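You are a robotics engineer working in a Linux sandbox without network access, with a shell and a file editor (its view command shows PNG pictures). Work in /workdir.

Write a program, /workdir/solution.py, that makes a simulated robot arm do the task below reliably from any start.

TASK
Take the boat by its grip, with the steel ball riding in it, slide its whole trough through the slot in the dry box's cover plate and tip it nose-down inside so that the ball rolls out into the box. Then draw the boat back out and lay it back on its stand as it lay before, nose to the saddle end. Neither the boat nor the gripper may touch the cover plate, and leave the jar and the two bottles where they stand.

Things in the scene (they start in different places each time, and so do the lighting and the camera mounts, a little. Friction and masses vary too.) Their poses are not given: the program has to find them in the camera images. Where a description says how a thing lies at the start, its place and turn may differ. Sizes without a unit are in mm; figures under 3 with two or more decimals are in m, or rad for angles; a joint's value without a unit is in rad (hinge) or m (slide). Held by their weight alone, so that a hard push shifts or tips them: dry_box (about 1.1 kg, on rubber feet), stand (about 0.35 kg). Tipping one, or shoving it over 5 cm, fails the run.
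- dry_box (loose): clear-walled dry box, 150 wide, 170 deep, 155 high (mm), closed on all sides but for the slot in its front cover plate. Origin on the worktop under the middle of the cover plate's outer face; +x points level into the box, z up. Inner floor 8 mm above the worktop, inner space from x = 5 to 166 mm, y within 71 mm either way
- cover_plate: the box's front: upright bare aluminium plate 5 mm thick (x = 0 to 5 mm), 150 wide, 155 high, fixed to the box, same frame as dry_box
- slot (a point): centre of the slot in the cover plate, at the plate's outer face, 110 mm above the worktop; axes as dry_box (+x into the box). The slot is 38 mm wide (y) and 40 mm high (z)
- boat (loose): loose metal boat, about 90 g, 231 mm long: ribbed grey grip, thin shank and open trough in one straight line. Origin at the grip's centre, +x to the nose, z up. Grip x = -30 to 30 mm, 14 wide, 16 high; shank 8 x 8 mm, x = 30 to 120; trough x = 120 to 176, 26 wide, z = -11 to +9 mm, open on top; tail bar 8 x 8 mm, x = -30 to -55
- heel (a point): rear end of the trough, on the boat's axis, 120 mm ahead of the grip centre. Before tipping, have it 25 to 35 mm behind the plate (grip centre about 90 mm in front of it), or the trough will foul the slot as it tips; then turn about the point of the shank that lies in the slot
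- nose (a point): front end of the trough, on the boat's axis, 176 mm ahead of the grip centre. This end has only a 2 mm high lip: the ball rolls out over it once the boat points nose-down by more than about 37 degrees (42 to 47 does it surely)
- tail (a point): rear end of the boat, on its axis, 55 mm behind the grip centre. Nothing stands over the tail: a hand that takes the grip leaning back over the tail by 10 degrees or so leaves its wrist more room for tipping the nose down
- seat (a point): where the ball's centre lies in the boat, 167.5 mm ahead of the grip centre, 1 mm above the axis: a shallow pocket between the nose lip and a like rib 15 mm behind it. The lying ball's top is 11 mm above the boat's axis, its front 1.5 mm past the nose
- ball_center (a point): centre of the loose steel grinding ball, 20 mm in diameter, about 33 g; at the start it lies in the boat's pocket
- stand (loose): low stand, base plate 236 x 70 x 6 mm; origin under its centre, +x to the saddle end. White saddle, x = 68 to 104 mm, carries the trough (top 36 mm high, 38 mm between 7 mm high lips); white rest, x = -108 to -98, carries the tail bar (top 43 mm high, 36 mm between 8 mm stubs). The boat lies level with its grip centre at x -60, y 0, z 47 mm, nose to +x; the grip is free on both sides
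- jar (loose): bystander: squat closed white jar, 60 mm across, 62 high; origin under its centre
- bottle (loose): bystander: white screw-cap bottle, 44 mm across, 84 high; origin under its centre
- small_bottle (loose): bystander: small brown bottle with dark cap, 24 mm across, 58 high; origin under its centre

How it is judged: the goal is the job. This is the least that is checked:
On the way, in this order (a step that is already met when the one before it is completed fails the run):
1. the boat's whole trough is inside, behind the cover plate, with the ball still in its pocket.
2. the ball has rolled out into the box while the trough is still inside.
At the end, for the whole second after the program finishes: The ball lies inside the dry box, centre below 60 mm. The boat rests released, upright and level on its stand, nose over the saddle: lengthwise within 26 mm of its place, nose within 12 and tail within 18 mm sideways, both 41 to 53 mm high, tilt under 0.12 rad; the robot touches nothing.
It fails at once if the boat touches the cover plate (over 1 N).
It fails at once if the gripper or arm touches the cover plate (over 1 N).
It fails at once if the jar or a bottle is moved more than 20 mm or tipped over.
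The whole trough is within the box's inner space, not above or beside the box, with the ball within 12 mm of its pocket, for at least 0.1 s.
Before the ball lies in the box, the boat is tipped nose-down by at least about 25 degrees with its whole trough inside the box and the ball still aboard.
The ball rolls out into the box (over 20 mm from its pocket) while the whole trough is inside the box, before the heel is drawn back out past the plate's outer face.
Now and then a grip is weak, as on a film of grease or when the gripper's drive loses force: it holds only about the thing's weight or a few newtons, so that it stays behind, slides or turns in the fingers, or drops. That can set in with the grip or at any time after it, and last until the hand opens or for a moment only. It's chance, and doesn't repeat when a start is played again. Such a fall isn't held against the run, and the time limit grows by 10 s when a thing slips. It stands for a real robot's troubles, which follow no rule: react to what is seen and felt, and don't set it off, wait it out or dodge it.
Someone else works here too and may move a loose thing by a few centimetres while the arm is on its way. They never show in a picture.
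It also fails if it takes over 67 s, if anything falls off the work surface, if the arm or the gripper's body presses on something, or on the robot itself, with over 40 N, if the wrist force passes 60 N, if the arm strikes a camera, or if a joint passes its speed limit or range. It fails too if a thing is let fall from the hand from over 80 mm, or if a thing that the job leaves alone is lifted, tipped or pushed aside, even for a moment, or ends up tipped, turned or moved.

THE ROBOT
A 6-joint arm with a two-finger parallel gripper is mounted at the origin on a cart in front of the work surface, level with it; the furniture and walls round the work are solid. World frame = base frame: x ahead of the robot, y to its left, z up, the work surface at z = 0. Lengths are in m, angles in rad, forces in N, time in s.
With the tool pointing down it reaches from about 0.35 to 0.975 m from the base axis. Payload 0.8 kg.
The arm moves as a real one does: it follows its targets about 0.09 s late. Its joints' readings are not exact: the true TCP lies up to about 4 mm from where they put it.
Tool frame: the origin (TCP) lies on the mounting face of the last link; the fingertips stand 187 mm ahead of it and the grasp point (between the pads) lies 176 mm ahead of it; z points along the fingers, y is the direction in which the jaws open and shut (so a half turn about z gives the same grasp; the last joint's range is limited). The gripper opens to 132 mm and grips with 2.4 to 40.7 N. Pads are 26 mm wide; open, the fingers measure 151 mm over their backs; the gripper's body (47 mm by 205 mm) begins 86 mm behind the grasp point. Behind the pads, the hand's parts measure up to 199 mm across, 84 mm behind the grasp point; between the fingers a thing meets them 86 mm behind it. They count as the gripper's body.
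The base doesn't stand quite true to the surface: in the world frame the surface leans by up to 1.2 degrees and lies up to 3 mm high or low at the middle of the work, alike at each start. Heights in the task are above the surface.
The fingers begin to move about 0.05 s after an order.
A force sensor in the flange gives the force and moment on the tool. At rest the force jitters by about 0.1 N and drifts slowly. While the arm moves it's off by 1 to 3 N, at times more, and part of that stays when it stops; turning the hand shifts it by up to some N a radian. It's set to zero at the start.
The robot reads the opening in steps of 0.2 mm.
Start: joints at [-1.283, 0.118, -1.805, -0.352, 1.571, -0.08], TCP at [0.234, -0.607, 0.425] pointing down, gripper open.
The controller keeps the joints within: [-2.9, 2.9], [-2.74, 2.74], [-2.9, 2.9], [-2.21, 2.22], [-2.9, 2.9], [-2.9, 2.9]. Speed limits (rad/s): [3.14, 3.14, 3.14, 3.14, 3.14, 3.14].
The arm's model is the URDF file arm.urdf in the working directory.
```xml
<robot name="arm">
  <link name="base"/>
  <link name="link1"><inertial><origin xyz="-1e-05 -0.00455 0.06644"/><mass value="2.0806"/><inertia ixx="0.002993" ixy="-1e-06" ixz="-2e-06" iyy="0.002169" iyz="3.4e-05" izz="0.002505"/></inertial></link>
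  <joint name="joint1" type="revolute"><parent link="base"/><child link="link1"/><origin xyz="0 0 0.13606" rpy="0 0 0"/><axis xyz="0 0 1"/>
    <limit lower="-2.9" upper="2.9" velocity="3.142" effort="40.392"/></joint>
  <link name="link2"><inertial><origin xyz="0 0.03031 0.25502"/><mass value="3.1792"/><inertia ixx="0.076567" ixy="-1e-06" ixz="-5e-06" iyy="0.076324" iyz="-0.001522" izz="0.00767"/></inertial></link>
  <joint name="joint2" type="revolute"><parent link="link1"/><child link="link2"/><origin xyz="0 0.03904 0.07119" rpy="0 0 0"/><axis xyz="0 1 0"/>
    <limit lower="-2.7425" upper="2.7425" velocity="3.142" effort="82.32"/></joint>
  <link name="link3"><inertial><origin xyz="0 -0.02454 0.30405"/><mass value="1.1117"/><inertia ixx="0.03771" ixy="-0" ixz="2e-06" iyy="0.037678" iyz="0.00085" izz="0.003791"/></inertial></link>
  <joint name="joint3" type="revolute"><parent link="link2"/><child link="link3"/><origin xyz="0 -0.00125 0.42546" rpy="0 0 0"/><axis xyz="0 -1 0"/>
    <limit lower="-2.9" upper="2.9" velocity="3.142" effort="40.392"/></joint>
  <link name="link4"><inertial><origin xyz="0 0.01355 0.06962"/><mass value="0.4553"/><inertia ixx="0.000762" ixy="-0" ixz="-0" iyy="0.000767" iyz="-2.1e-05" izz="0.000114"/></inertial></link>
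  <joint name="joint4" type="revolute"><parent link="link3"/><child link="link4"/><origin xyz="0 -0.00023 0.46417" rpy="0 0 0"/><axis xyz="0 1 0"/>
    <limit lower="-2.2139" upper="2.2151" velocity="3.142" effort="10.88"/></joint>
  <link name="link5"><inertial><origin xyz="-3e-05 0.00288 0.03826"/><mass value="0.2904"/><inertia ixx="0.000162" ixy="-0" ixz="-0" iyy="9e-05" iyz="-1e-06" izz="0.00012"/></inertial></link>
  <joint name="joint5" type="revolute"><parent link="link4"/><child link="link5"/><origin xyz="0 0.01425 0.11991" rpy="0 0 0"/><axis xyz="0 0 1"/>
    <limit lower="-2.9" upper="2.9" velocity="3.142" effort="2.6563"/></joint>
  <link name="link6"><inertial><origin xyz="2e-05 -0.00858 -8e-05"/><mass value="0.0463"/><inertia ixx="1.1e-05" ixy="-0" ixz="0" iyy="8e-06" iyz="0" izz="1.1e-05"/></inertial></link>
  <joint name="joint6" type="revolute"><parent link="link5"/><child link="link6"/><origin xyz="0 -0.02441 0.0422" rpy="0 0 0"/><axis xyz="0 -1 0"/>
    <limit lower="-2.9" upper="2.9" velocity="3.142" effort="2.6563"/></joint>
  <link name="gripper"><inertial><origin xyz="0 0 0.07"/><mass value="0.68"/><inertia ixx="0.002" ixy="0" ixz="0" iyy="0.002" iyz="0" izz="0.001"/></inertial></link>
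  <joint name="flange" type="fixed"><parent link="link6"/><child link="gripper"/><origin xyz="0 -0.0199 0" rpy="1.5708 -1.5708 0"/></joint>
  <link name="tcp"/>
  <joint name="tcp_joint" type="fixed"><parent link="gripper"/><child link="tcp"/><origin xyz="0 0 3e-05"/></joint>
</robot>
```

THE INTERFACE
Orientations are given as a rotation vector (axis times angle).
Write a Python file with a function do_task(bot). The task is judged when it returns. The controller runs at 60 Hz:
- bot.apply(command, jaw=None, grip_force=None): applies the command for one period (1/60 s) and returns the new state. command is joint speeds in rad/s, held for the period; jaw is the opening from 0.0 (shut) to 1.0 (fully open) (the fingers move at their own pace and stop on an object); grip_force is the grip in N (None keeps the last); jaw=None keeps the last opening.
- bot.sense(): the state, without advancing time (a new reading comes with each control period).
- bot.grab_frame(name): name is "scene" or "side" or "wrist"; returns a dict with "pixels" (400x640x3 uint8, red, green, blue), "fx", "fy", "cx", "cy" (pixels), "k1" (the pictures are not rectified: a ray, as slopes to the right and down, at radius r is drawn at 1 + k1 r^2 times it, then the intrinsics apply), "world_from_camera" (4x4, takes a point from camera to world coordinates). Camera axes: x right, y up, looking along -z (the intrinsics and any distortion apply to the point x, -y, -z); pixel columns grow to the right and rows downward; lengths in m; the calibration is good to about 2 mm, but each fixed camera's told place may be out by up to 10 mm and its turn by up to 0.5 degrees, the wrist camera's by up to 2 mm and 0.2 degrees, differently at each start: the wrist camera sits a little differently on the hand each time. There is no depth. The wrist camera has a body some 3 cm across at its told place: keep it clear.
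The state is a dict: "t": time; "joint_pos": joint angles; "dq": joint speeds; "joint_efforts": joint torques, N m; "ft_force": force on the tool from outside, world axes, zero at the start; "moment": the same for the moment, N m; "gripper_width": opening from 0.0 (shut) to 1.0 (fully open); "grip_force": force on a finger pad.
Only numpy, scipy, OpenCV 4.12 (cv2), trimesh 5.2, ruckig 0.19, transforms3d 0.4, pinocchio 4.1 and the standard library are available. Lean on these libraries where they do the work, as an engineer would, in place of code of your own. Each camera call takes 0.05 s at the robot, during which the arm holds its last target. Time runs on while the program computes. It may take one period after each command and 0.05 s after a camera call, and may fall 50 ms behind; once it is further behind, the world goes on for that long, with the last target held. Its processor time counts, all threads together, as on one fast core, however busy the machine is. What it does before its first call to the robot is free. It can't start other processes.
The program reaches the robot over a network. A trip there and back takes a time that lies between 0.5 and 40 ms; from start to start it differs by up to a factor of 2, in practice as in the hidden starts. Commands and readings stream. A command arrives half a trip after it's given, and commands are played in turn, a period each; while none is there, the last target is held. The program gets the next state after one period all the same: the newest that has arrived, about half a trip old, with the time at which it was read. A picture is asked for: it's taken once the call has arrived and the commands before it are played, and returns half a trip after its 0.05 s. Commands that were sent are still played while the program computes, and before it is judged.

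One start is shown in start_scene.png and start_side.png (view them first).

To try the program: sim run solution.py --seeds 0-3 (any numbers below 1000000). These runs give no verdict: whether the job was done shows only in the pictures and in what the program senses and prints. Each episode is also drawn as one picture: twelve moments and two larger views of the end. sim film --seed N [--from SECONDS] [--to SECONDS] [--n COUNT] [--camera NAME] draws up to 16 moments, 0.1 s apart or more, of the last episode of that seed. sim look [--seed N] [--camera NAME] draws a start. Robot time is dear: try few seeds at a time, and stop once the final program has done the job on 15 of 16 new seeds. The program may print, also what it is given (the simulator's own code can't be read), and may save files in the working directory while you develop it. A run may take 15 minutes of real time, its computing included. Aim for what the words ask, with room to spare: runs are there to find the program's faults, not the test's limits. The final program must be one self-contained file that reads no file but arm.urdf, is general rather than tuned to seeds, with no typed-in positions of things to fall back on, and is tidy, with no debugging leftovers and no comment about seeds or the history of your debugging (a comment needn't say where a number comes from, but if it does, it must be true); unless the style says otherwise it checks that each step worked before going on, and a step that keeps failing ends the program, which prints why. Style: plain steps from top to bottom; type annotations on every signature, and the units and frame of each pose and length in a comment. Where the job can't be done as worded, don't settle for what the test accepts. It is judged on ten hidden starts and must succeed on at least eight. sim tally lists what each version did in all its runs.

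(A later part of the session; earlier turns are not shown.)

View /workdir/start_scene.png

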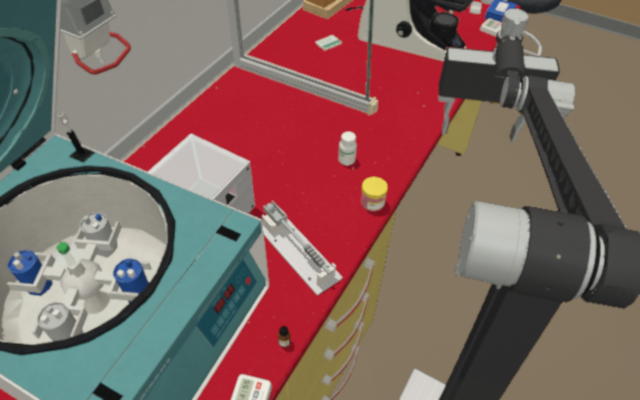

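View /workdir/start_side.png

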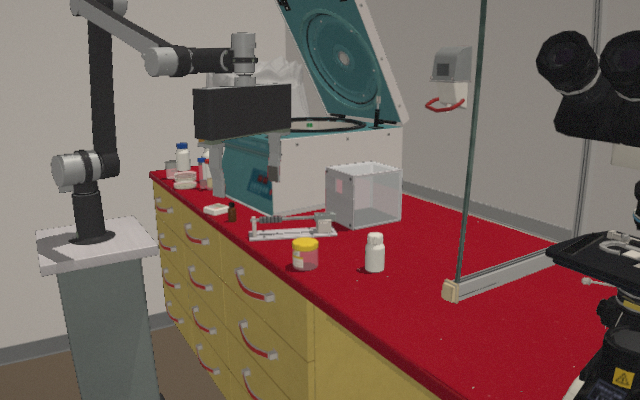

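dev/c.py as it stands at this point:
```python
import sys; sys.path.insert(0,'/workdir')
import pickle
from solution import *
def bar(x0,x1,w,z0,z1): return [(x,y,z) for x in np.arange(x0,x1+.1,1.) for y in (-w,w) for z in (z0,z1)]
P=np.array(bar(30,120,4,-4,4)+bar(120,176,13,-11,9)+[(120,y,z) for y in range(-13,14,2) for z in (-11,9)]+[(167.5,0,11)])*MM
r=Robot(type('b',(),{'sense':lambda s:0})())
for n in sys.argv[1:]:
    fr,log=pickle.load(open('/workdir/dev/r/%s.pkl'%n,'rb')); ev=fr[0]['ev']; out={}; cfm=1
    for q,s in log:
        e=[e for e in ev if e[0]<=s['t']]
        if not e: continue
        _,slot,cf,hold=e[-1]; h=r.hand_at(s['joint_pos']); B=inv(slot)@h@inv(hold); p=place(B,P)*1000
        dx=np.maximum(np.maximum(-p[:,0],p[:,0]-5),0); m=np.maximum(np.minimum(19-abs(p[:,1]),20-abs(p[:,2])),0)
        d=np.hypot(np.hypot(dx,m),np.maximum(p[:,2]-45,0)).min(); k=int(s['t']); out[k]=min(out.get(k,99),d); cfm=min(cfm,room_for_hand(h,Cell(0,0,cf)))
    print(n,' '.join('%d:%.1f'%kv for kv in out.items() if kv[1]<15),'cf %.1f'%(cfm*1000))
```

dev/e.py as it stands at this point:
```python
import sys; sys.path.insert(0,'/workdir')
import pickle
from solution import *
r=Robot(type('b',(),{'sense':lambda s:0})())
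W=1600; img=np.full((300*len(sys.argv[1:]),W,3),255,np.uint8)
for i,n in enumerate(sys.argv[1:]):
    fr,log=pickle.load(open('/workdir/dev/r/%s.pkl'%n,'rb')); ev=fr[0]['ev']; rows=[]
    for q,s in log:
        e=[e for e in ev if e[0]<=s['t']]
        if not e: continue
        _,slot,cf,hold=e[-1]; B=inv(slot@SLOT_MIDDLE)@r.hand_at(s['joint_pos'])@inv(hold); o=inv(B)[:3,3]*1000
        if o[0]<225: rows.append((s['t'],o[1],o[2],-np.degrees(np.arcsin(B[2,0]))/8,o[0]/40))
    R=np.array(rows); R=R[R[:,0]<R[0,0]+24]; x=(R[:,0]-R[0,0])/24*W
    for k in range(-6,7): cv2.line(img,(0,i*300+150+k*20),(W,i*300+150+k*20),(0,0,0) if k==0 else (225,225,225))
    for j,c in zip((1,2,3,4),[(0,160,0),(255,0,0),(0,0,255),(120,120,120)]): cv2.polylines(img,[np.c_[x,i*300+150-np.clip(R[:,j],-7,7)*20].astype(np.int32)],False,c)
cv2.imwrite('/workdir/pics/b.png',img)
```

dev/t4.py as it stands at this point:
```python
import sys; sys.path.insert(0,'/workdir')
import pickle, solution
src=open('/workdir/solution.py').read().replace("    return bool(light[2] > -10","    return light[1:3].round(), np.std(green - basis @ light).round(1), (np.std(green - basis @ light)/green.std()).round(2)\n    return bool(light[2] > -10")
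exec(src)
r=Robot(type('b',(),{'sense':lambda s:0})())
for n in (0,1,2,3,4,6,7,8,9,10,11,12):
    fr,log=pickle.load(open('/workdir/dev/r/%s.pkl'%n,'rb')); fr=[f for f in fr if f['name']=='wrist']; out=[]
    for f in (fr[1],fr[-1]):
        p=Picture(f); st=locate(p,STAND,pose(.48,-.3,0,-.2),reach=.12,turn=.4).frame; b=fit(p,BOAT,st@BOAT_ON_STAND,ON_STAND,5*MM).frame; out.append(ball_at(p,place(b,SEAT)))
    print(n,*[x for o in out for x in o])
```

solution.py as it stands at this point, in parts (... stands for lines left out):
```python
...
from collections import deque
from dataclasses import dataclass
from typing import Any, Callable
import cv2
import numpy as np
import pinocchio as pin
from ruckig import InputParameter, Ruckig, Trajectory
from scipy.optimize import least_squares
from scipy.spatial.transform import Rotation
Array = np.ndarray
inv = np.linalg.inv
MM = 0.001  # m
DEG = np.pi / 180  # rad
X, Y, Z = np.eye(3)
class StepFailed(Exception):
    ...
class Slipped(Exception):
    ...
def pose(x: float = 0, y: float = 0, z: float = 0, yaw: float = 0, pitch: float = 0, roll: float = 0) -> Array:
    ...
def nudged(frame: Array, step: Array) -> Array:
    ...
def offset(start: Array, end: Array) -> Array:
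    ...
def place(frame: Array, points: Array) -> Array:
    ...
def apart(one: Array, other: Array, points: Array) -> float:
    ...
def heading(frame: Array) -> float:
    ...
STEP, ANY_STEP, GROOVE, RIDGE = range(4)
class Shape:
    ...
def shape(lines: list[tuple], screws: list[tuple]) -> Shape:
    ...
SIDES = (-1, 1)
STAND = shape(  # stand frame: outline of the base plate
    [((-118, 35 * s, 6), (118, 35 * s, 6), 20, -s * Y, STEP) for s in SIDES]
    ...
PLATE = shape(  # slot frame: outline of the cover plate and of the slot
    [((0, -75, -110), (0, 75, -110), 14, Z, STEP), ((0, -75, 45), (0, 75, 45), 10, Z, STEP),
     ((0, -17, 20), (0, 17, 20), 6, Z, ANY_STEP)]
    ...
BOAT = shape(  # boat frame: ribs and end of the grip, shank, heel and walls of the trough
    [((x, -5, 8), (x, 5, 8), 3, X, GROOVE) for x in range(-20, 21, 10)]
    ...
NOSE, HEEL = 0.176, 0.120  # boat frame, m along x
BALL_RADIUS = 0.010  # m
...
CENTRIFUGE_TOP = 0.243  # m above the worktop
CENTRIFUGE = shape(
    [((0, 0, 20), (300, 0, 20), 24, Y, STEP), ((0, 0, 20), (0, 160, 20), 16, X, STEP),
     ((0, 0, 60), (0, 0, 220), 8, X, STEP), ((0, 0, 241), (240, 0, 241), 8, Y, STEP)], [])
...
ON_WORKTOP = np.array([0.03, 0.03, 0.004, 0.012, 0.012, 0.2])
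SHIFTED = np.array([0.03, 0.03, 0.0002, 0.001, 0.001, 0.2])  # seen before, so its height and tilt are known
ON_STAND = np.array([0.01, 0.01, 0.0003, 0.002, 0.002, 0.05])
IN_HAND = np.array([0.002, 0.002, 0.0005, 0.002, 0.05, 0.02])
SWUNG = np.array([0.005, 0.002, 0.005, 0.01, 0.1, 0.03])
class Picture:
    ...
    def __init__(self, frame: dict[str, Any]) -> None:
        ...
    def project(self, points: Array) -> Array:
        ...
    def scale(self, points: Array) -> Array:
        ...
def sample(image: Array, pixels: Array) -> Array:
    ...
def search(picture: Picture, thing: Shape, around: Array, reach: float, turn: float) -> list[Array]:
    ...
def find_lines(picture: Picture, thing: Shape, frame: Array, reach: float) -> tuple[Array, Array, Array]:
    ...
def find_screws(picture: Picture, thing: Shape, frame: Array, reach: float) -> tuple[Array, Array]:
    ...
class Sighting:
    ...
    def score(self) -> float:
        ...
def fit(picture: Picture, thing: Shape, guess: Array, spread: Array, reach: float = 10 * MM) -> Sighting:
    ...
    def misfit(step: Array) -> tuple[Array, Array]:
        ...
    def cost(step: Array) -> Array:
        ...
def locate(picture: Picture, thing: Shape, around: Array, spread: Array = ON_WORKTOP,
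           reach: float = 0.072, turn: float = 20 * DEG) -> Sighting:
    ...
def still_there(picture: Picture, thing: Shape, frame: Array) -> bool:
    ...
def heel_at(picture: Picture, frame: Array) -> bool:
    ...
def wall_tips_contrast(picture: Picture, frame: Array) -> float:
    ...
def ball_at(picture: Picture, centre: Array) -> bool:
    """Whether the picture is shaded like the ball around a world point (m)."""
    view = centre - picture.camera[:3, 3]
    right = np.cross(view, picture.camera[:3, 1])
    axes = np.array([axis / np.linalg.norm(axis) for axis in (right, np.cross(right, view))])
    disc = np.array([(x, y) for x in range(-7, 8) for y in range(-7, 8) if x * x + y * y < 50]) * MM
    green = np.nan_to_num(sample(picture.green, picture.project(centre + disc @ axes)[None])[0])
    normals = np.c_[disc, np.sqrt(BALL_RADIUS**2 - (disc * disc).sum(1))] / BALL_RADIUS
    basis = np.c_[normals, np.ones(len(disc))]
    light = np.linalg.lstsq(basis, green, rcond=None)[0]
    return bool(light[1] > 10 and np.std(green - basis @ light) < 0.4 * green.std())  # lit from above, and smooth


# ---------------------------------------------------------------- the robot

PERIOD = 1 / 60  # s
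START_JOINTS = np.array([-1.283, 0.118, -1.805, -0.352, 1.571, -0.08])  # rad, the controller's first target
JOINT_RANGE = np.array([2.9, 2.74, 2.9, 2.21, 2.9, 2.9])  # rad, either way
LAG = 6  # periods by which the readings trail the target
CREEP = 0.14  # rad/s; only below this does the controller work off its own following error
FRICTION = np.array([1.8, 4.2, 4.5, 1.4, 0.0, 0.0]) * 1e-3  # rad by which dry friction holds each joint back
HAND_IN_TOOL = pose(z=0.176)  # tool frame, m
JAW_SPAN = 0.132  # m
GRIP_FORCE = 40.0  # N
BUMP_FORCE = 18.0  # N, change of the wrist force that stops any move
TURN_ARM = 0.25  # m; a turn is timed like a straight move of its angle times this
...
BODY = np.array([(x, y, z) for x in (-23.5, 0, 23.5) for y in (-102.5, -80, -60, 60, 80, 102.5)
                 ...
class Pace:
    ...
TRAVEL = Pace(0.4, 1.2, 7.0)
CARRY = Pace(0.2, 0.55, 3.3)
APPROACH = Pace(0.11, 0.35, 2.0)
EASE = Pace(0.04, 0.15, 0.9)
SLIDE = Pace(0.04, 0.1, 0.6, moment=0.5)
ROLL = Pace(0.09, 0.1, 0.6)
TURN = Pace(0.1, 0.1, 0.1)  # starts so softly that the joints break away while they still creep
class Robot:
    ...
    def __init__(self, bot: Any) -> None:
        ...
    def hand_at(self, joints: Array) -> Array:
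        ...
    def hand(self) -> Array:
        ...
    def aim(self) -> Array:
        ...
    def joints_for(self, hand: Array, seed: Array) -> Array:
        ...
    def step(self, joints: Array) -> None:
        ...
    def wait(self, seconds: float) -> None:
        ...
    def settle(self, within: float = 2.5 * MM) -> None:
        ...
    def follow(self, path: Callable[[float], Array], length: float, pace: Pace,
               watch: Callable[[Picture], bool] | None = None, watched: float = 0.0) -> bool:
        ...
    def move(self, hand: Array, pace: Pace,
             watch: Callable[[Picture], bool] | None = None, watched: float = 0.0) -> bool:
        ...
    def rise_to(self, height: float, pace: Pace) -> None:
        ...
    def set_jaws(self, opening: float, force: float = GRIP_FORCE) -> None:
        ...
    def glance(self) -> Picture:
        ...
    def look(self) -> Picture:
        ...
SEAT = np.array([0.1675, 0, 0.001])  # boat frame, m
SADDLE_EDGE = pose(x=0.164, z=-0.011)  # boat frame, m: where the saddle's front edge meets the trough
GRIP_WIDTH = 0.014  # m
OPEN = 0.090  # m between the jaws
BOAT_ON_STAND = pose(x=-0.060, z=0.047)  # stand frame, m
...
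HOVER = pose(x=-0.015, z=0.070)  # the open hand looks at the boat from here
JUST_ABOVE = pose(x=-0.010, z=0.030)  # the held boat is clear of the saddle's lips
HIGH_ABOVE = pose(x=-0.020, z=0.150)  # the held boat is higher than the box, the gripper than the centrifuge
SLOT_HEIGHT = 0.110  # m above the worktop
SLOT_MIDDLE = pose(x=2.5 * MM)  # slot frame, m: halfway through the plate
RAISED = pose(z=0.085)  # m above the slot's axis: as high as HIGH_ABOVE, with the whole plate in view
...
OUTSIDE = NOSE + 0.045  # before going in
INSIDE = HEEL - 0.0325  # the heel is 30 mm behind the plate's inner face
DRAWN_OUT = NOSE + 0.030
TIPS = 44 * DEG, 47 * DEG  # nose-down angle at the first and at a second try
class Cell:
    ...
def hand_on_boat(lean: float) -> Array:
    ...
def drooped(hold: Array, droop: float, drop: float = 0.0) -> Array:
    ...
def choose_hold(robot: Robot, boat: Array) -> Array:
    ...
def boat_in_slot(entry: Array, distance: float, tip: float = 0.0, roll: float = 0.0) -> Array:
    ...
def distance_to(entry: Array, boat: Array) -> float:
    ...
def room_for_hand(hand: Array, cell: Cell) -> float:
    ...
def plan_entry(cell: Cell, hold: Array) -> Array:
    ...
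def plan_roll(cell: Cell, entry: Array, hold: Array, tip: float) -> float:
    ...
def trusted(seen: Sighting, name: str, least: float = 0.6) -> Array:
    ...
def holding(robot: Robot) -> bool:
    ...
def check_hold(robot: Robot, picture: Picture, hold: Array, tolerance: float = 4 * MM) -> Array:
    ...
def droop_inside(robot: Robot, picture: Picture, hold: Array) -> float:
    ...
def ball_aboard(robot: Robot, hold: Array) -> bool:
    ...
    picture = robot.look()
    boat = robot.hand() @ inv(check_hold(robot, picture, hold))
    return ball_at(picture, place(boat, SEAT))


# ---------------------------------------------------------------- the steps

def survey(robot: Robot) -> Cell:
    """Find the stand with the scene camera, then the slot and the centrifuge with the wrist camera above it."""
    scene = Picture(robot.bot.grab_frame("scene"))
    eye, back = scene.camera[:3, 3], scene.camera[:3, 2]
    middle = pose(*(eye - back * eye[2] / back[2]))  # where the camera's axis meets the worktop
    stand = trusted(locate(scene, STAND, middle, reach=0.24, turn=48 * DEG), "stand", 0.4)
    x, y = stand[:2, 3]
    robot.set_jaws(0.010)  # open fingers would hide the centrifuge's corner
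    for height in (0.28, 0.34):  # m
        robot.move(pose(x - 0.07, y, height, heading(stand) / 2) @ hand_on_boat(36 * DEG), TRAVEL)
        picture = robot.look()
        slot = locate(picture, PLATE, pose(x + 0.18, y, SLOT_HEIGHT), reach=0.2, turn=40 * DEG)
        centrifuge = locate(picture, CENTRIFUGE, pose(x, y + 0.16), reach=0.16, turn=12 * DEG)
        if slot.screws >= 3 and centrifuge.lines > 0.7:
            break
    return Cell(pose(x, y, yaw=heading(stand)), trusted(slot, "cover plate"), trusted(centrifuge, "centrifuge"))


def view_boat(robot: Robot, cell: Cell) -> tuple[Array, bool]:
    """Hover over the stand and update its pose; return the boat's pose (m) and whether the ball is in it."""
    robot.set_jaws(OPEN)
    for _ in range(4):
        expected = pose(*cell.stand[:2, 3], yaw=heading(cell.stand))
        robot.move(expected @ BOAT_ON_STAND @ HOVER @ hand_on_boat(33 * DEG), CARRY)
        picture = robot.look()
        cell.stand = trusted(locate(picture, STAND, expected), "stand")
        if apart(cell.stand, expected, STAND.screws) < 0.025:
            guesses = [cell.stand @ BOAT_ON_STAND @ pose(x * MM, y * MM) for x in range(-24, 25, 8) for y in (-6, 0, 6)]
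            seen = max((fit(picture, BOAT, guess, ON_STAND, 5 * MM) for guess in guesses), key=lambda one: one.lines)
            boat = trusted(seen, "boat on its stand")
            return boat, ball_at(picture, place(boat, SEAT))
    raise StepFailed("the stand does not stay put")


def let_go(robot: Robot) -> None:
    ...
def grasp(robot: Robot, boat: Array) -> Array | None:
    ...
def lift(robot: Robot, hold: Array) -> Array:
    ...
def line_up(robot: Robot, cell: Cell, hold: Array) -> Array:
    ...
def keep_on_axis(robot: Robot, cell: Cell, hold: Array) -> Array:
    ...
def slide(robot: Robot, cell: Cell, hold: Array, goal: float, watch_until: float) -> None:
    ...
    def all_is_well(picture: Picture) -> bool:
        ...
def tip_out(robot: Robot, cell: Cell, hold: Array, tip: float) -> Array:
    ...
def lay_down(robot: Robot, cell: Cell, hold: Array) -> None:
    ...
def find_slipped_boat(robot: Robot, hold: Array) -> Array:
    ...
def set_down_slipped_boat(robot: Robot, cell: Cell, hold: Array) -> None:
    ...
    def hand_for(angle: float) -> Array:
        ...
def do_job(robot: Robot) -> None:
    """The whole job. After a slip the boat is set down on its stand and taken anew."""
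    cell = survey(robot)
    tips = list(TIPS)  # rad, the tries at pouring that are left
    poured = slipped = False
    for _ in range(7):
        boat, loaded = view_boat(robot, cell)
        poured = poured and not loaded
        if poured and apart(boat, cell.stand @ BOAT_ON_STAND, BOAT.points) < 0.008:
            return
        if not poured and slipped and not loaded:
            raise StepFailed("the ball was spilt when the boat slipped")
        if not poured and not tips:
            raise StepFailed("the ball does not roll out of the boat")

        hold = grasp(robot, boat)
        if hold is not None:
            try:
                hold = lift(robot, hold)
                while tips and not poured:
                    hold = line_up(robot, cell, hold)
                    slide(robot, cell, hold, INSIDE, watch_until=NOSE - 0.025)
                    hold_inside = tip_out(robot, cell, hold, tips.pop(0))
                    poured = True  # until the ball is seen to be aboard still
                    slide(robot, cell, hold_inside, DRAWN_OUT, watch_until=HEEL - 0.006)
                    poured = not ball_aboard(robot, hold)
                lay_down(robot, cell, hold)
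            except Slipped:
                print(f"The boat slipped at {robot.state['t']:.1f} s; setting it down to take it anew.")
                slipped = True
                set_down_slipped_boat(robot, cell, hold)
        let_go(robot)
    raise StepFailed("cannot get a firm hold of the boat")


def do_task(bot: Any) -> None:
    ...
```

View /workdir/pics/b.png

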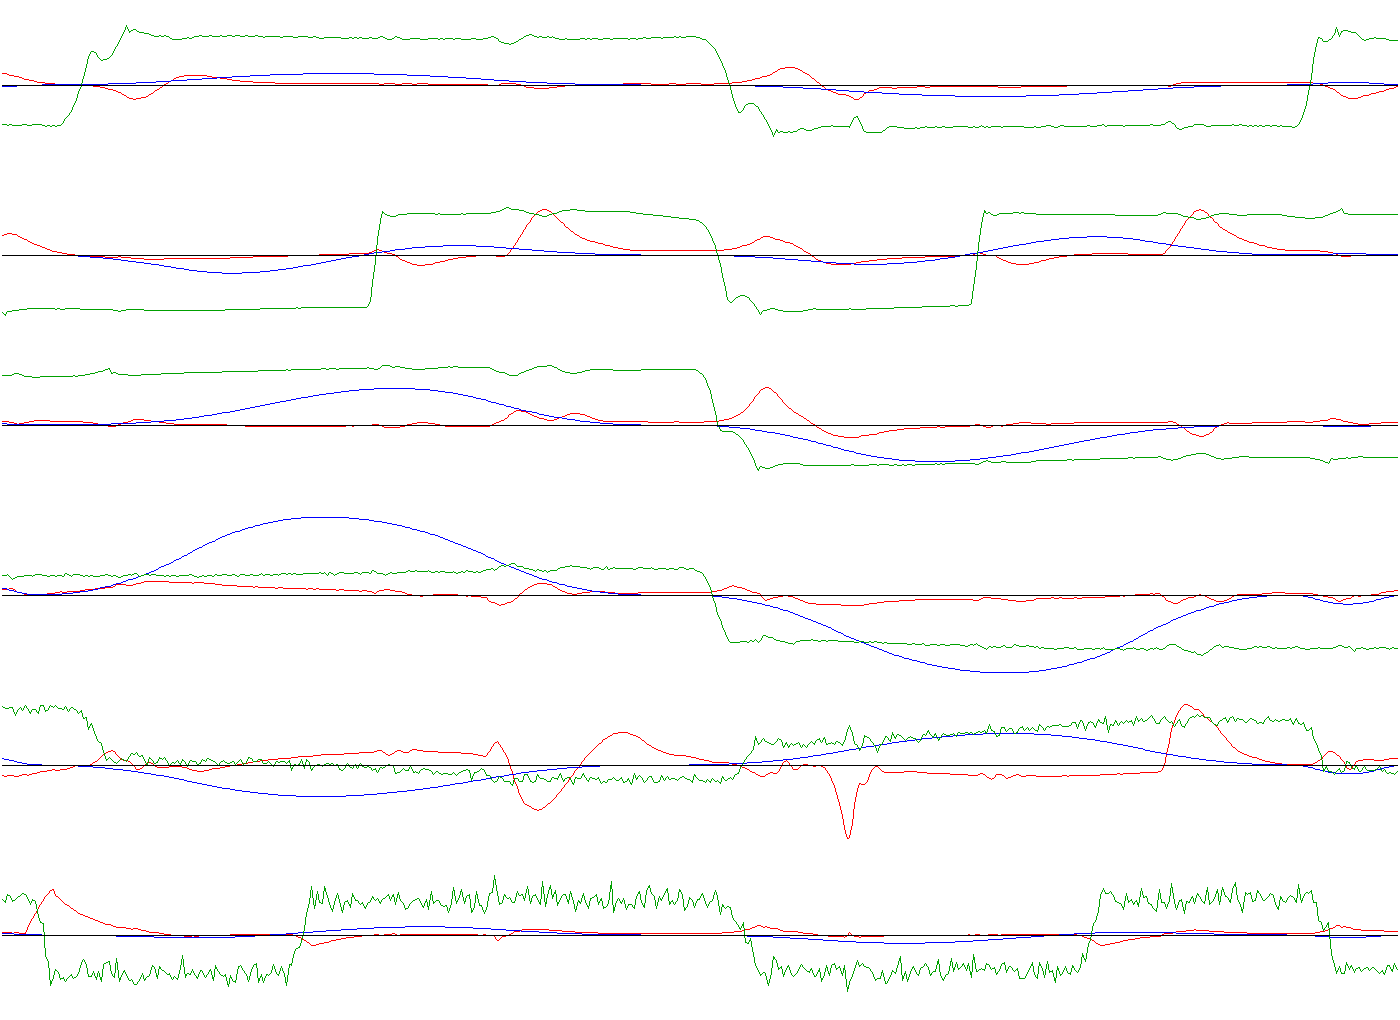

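```bash
cd /workdir; sed -i 's/^CREEP = 0.14/CREEP = 0.2/' solution.py; sim run dev/rec.py --seeds 18; sim run dev/rec.py --seeds 20-21; cd dev; python3 c.py 18 19 20; python3 e.py 18 19 20
```

View /workdir/pics/b.png

```text
seed 18: ran (47.11 s, 1.53 s of it while the program computed)
  peaks (forces smoothed over 0.04 s; joint_speed as a share of its limit): {'wrist_N': 2.19, 'joint_speed': 0.33}; upsets: ['dry_box was moved 35 mm at 13.6 s']
  printed:
    0.4 stand [505.9, -220.6, 0.9] [-9.8, 0.0, -0.1] 0.63 1
    2.5 cover plate [671.5, -252.8, 111.5] [-19.8, -0.1, -0.5] 0.93 4
    2.5 centrifuge [484.8, -163.9, -0.3] [3.5, -0.3, -0.3] 0.98 0
    4.1 stand [506.3, -228.6, 2.3] [-9.6, 0.2, -0.0] 1.0 4
    4.4 boat on its stand [446.7, -220.2, 49.5] [-9.4, 0.2, -0.0] 0.9 0
    ball True h0.8 h0.3 10.0 cover plate [671.6, -253.3, 110.8] [-19.9, -0.1, -0.5] 0.8 4
    h0.3 13.7 MOVED
    h0.5 13.9 MOVED
    14.0 cover plate [702.0, -236.4, 110.6] [-19.9, -0.1, -0.5] 0.45 2
    h0.3 21.6 roll 10 skew 32
    h1.1 ball False h0.9 h1.2 41.3 stand [505.7, -228.5, 2.3] [-9.6, 0.2, -0.0] 0.81 2
    45.5 stand [506.3, -228.7, 2.2] [-9.6, 0.1, -0.1] 1.0 4
    45.8 boat on its stand [447.5, -218.5, 49.2] [-9.6, 0.1, -0.1] 0.97 0
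    ball False Done: the ball has left the boat inside the box, and the boat lies on its stand.
    rec 18
seed 18 drawn, picture: /workdir/pics/film_35_18.png
1 run
seed 20: ran (40.68 s, 1.56 s of it while the program computed)
  peaks (forces smoothed over 0.04 s; joint_speed as a share of its limit): {'wrist_N': 2.28, 'joint_speed': 0.32}; upsets: ['dry_box was moved 26 mm at 3.3 s']
  printed:
    0.4 stand [497.8, -334.1, 0.5] [3.4, -0.2, -0.1] 0.23 3
    2.4 cover plate [657.4, -318.5, 110.6] [-10.7, 0.1, -0.4] 0.89 4
    2.4 centrifuge [484.6, -165.9, 1.9] [3.8, 0.3, -0.5] 0.98 0
    4.0 stand [497.0, -330.2, 2.0] [2.3, 0.4, -0.3] 0.98 4
    4.2 boat on its stand [437.9, -332.6, 49.4] [2.0, 0.4, -0.3] 0.93 0
    ball False h0.6 h0.4 9.8 cover plate [635.1, -302.2, 111.9] [-10.8, -0.2, -0.5] 0.79 3
    h0.6 10.7 cover plate [635.1, -302.4, 111.8] [-10.8, -0.0, -0.5] 0.8 4
    h0.4 18.4 roll 0 skew 5
    h1.4 ball False h1.3 h1.8 34.9 stand [496.8, -330.2, 2.0] [2.5, 0.4, -0.3] 0.83 2
    39.1 stand [496.9, -330.4, 2.2] [2.4, 0.3, -0.2] 1.0 4
    39.3 boat on its stand [437.8, -333.1, 49.4] [2.5, 0.3, -0.2] 0.92 0
    ball False Done: the ball has left the boat inside the box, and the boat lies on its stand.
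    rec 19
seed 21: ran (46.36 s, 2.39 s of it while the program computed)
  peaks (forces smoothed over 0.04 s; joint_speed as a share of its limit): {'wrist_N': 1.91, 'joint_speed': 0.28}
  printed:
    0.4 stand [493.2, -310.1, 3.3] [-22.5, -0.2, -0.5] 0.87 4
    2.3 cover plate [663.6, -308.0, 111.4] [-19.5, -0.2, -0.5] 0.86 3
    2.3 centrifuge [485.9, -165.6, 1.6] [3.7, 0.2, -0.5] 0.91 0
    4.0 stand [488.6, -313.4, 2.8] [-22.8, -0.1, -0.2] 1.0 4
    4.2 boat on its stand [435.0, -290.8, 49.5] [-22.1, -0.1, -0.2] 0.92 0
    ball True The boat slipped at 7.2 s; setting it down to take it anew.
    8.1 boat in the hand [433.3, -292.9, 48.4] [-21.7, -0.2, -0.3] 0.96 0
    10.7 stand [488.6, -313.5, 2.9] [-22.8, -0.1, -0.0] 1.0 4
    10.9 boat on its stand [433.4, -290.6, 49.7] [-22.6, -0.1, -0.0] 0.97 0
    ball True h0.8 h0.7 16.3 cover plate [662.9, -307.5, 112.2] [-19.7, -0.3, -0.6] 0.84 4
    h0.2 24.0 roll 0 skew 12
    h0.9 ball False h0.8 h1.2 40.5 stand [488.3, -313.2, 2.8] [-22.8, -0.1, -0.0] 0.88 2
    44.8 stand [488.6, -313.5, 2.9] [-22.8, -0.0, -0.1] 1.0 4
    45.0 boat on its stand [433.4, -291.0, 49.7] [-22.4, -0.0, -0.1] 0.93 0
    ball False Done: the ball has left the boat inside the box, and the boat lies on its stand.
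    rec 20
seed 20 drawn, picture: /workdir/pics/film_37_20.png
seed 21 drawn, picture: /workdir/pics/film_37_21.png
2 run
18 13:3.5 16:13.0 17:1.7 18:1.6 19:1.4 20:1.7 21:9.5 22:9.3 23:8.9 24:9.6 25:6.8 26:4.5 27:4.1 28:5.4 29:9.5 30:8.6 31:8.8 32:9.8 33:10.0 34:1.4 35:1.5 36:1.6 37:7.0 cf 2.4
19 14:5.7 15:5.6 16:5.6 17:5.7 18:14.0 19:14.2 20:10.2 21:7.4 22:7.7 23:5.8 24:9.6 25:12.5 26:13.9 27:14.4 28:5.6 29:5.5 30:5.5 36:13.9 37:12.2 38:13.7 cf 14.3
20 19:9.8 20:5.0 21:4.9 22:4.9 23:5.3 24:13.8 25:13.2 26:8.6 27:6.9 28:5.4 29:7.5 30:11.8 31:11.9 32:13.9 33:9.6 34:4.9 35:4.9 36:4.9 cf 11.5
```

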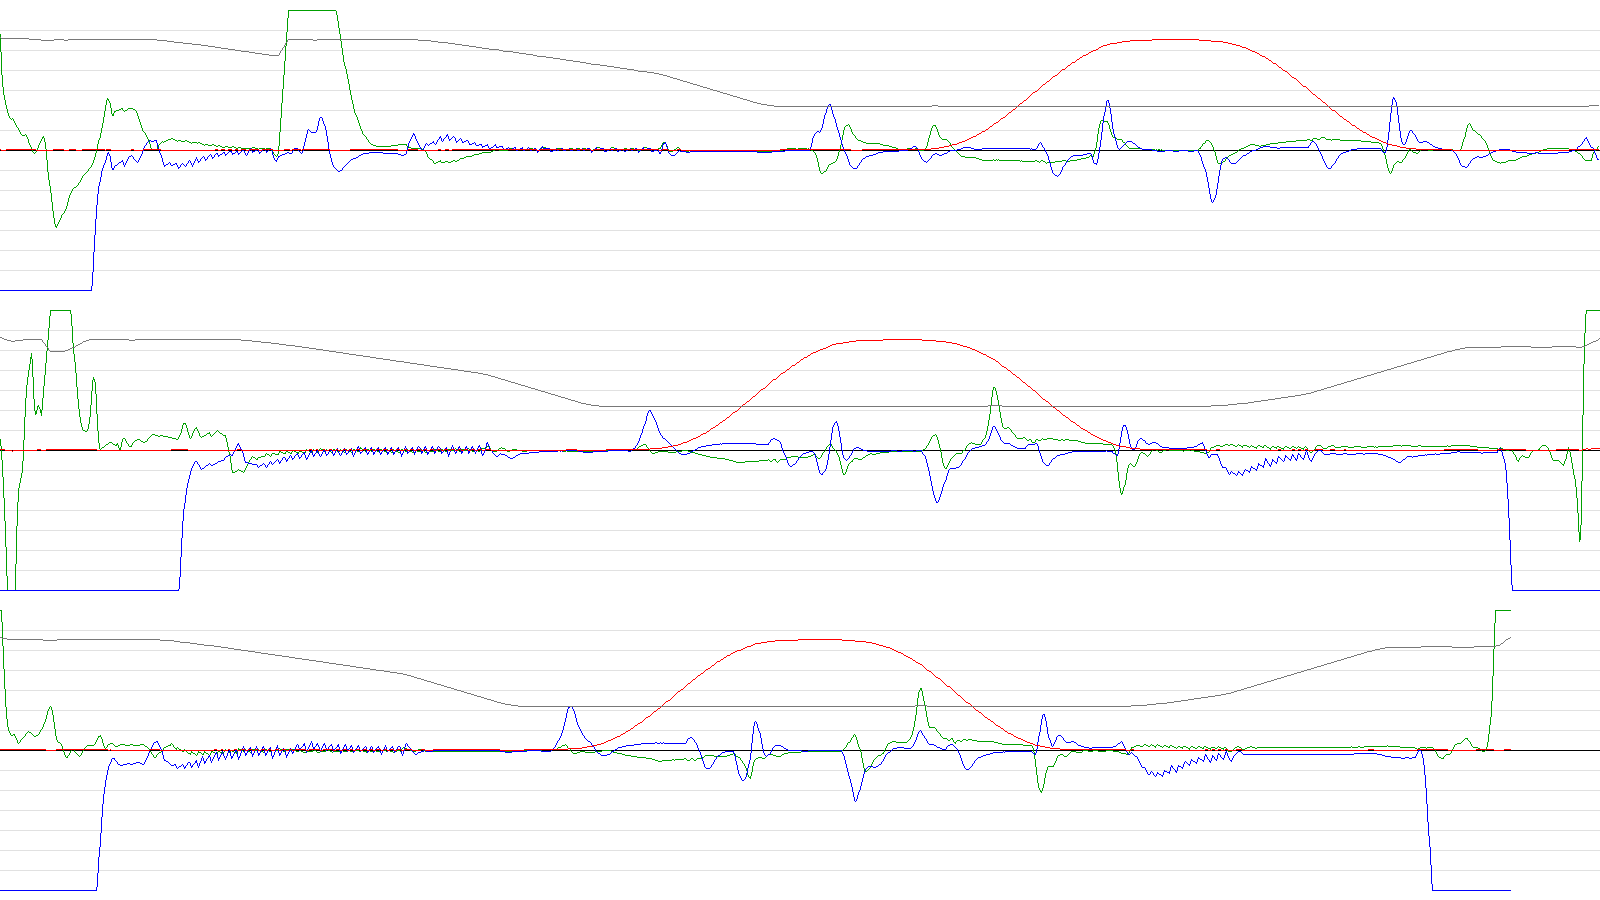

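```bash
cd /workdir/dev; python3 v.py 18; cat > t7.py <<'E'
import sys; sys.path.insert(0,'/workdir')
import pickle
from solution import *
fr,log=pickle.load(open('/workdir/dev/r/19.pkl','rb'))
z=lambda a,k:cv2.resize(a[:,:,::-1],None,fx=k,fy=k,interpolation=cv2.INTER_CUBIC)
cv2.imwrite('/workdir/pics/a.png',np.hstack([z(fr[0]['pixels'][120:320,200:420],3),z(fr[2]['pixels'][30:130,270:370],6),z(fr[6]['pixels'][10:110,270:370],6)]))
E
python3 t7.py
```

View /workdir/pics/a.png

View /workdir/pics/b.png

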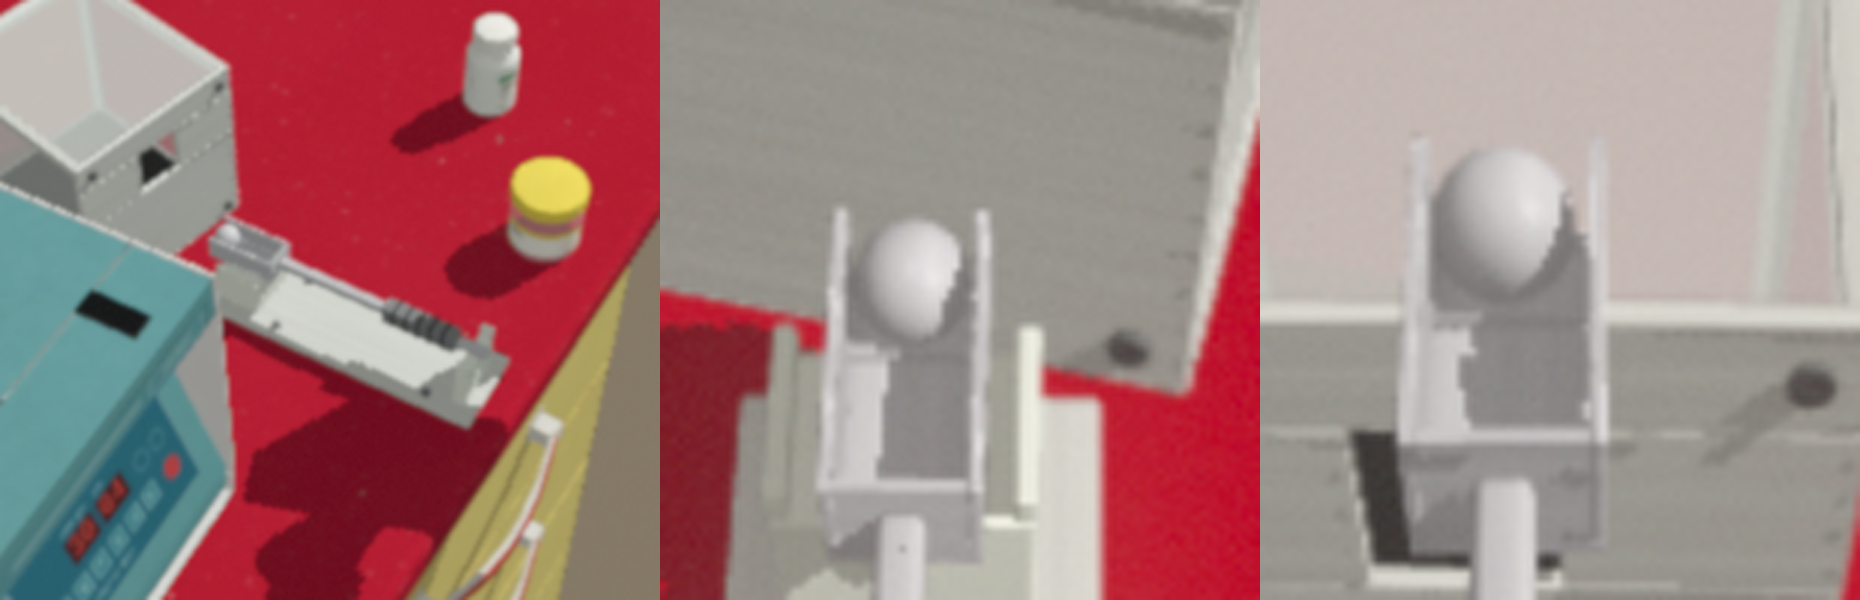

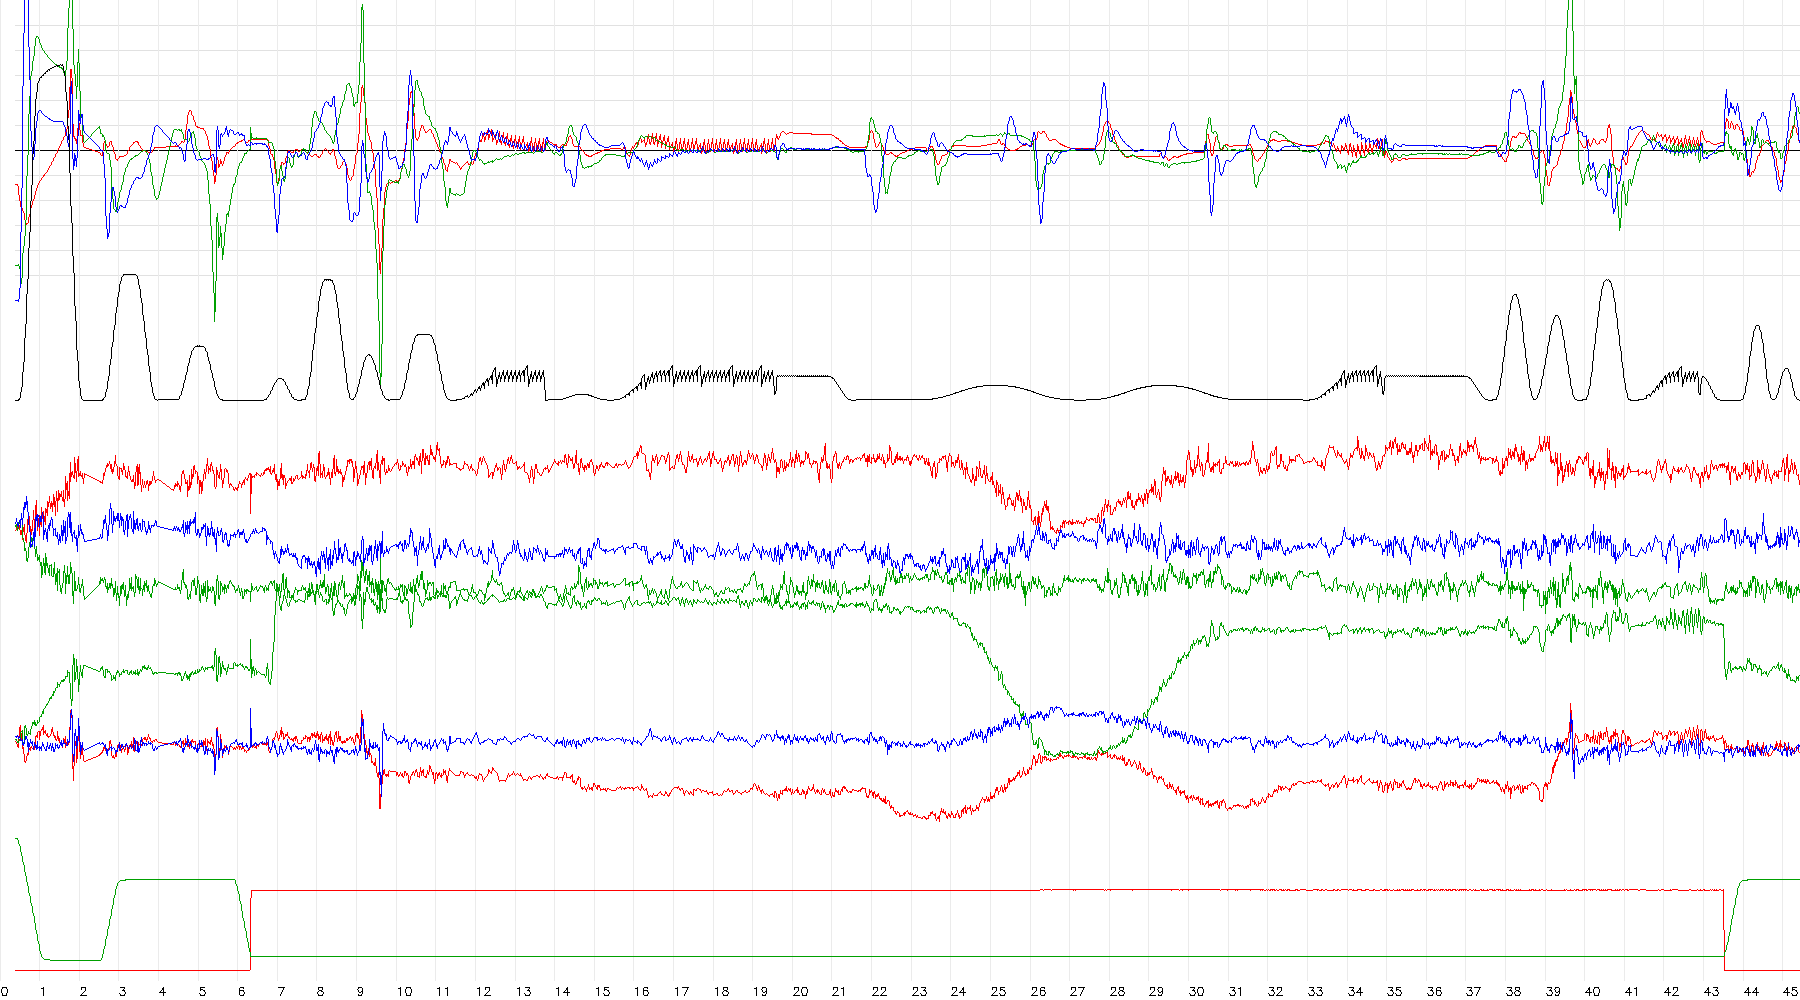

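```bash
cd /workdir; python3 - <<'E'
s=open('solution.py').read()
def rep(a,b):
    global s
    assert a in s,a
    s=s.replace(a,b)
def between(a,b,new):
    global s
    i=s.index(a); j=s.index(b,i); s=s[:i]+new+s[j:]
between('    disc = np.array([(x, y) for','# ---------------------------------------------------------------- the robot','''    strip = np.array([(x, y) for x in range(-3, 4) for y in range(-6, 8)]) * MM  # the walls may shade its sides
    green = np.nan_to_num(sample(picture.green, picture.project(centre + strip @ axes)[None])[0])
    normals = np.c_[strip, np.sqrt(BALL_RADIUS**2 - (strip * strip).sum(1))] / BALL_RADIUS
    basis = np.c_[normals, np.ones(len(strip))]
    light = np.linalg.lstsq(basis, green, rcond=None)[0]
    return bool(light[1] > 10 and np.median(abs(green - basis @ light)) < 5)  # lit from above, and smooth


''')
between('def survey','def view_boat','''def survey(robot: Robot) -> Cell:
    """Spot the stand with the scene camera, then find it, the slot and the centrifuge with the wrist camera above it."""
    scene = Picture(robot.bot.grab_frame("scene"))
    eye, back = scene.camera[:3, 3], scene.camera[:3, 2]
    middle = pose(*(eye - back * eye[2] / back[2]))  # where the camera's axis meets the worktop
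    stand = locate(scene, STAND, middle, reach=0.24, turn=48 * DEG)
    robot.set_jaws(0.010)  # open fingers would hide the centrifuge's corner
    for height in (0.28, 0.34):  # m
        x, y = stand.frame[:2, 3]
        robot.move(pose(x - 0.07, y, height, heading(stand.frame) / 2) @ hand_on_boat(36 * DEG), TRAVEL)
        picture = robot.look()
        stand = locate(picture, STAND, pose(x, y), reach=0.16, turn=48 * DEG)
        slot = locate(picture, PLATE, pose(x + 0.18, y, SLOT_HEIGHT), reach=0.2, turn=40 * DEG)
        centrifuge = locate(picture, CENTRIFUGE, pose(x, y + 0.16), reach=0.16, turn=12 * DEG)
        if stand.score > 0.6 and slot.screws >= 3 and centrifuge.lines > 0.7:
            break
    return Cell(trusted(stand, "stand", 0.5), trusted(slot, "cover plate"), trusted(centrifuge, "centrifuge"))


''')
rep("poured = poured and not loaded","poured = poured and not (slipped and loaded)  # a slip may have cut the check after pouring short")
open('solution.py','w').write(s)
E
cd dev; cat > t4.py <<'E'
import sys; sys.path.insert(0,'/workdir')
import pickle, solution
src=open('/workdir/solution.py').read().replace("    return bool(light[1] > 10","    return '(%d,%.1f)'%(light[1], np.median(abs(green - basis @ light)))\n    return bool(light[1] > 10")
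exec(src)
r=Robot(type('b',(),{'sense':lambda s:0})())
for n in range(1,21):
    fr,log=pickle.load(open('/workdir/dev/r/%s.pkl'%n,'rb')); ev=fr[0].get('ev'); sc=Picture(fr[0]); fr=[f for f in fr if f['name']=='wrist']; out=[]
    eye, back = sc.camera[:3, 3], sc.camera[:3, 2]; s0=locate(sc, STAND, pose(*(eye - back * eye[2] / back[2])), reach=0.24, turn=48 * DEG)
    s1=locate(Picture(fr[0]),STAND,pose(*s0.frame[:2,3]),reach=.16,turn=48*DEG)
    for f in (fr[1],fr[-1]):
        p=Picture(f); st=locate(p,STAND,s1.frame).frame; b=fit(p,BOAT,st@BOAT_ON_STAND,ON_STAND,5*MM).frame; out.append(ball_at(p,place(b,SEAT)))
    d0=np.linalg.norm((locate(Picture(fr[1]),STAND,s1.frame).frame-s1.frame)[:3,3])*1000
    for f in fr[3:]:
        e=[e for e in ev or [] if e[0]<=f['s']['t']]
        if e and abs(f['s']['dq']).max()<.06:
            _,slot,cf,hold=e[-1]; boat=r.hand_at(f['s']['joint_pos'])@inv(hold); d=boat[:3,3]-slot[:3,3]
            if .19<np.linalg.norm(d)<.225 and abs(d[2])<.01: p=Picture(f); out.append(ball_at(p,place(fit(p,BOAT,boat,IN_HAND,4*MM).frame,SEAT)))
    print(n,'%.2f %.2f %.0f'%(s0.score,s1.score,d0),*out[:2],'|',*out[2:3],*out[3:][-1:])
E
python3 t4.py
```

```text
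1 0.95 1.24 1 (73,1.4) (-177,19.4) |
2 0.93 0.78 1 (71,1.4) (-93,11.8) |
3 1.28 0.45 12 (80,2.4) (-184,21.9) |
4 1.01 0.29 12 (67,2.3) (-88,10.1) |
5 0.68 1.30 1 (75,2.0) (-36,19.2) | (86,2.4) (85,2.6)
6 1.08 1.28 2 (47,2.3) (-157,33.6) | (60,2.6) (-23,6.9)
7 0.92 0.78 2 (68,2.6) (-163,30.5) | (68,3.6) (-71,9.0)
8 1.01 0.76 2 (66,2.3) (-88,10.7) | (87,2.6) (-1,0.5)
9 1.28 0.53 2 (77,2.2) (-185,24.6) | (95,2.4) (-73,22.0)
10 0.85 1.26 1 (45,3.5) (-142,18.2) | (57,3.6) (-24,11.4)
11 1.30 0.90 2 (60,1.6) (-172,19.9) | (68,2.1) (-66,9.0)
12 1.08 0.90 1 (78,2.5) (-193,22.8) | (91,2.7) (-59,10.1)
13 1.11 0.83 1 (82,1.6) (-174,19.7) |
14 0.83 1.40 1 (74,1.1) (-180,20.8) | (90,1.1) (-88,12.8)
15 1.05 0.99 1 (68,2.3) (3,5.0) |
16 0.73 0.87 1 (51,1.9) (-1,0.4) | (70,2.6) (67,2.2)
17 1.07 0.93 1 (59,2.4) (-146,17.8) | (76,2.8) (-35,16.4)
18 0.73 0.87 1 (51,2.1) (-206,24.2) | (71,2.0) (-41,14.8)
19 0.53 0.87 1 (29,1.0) (15,3.3) | (46,1.4) (0,0.6)
20 1.27 0.31 11 (82,1.2) (-179,21.2) | (91,1.5) (-79,12.4)
```

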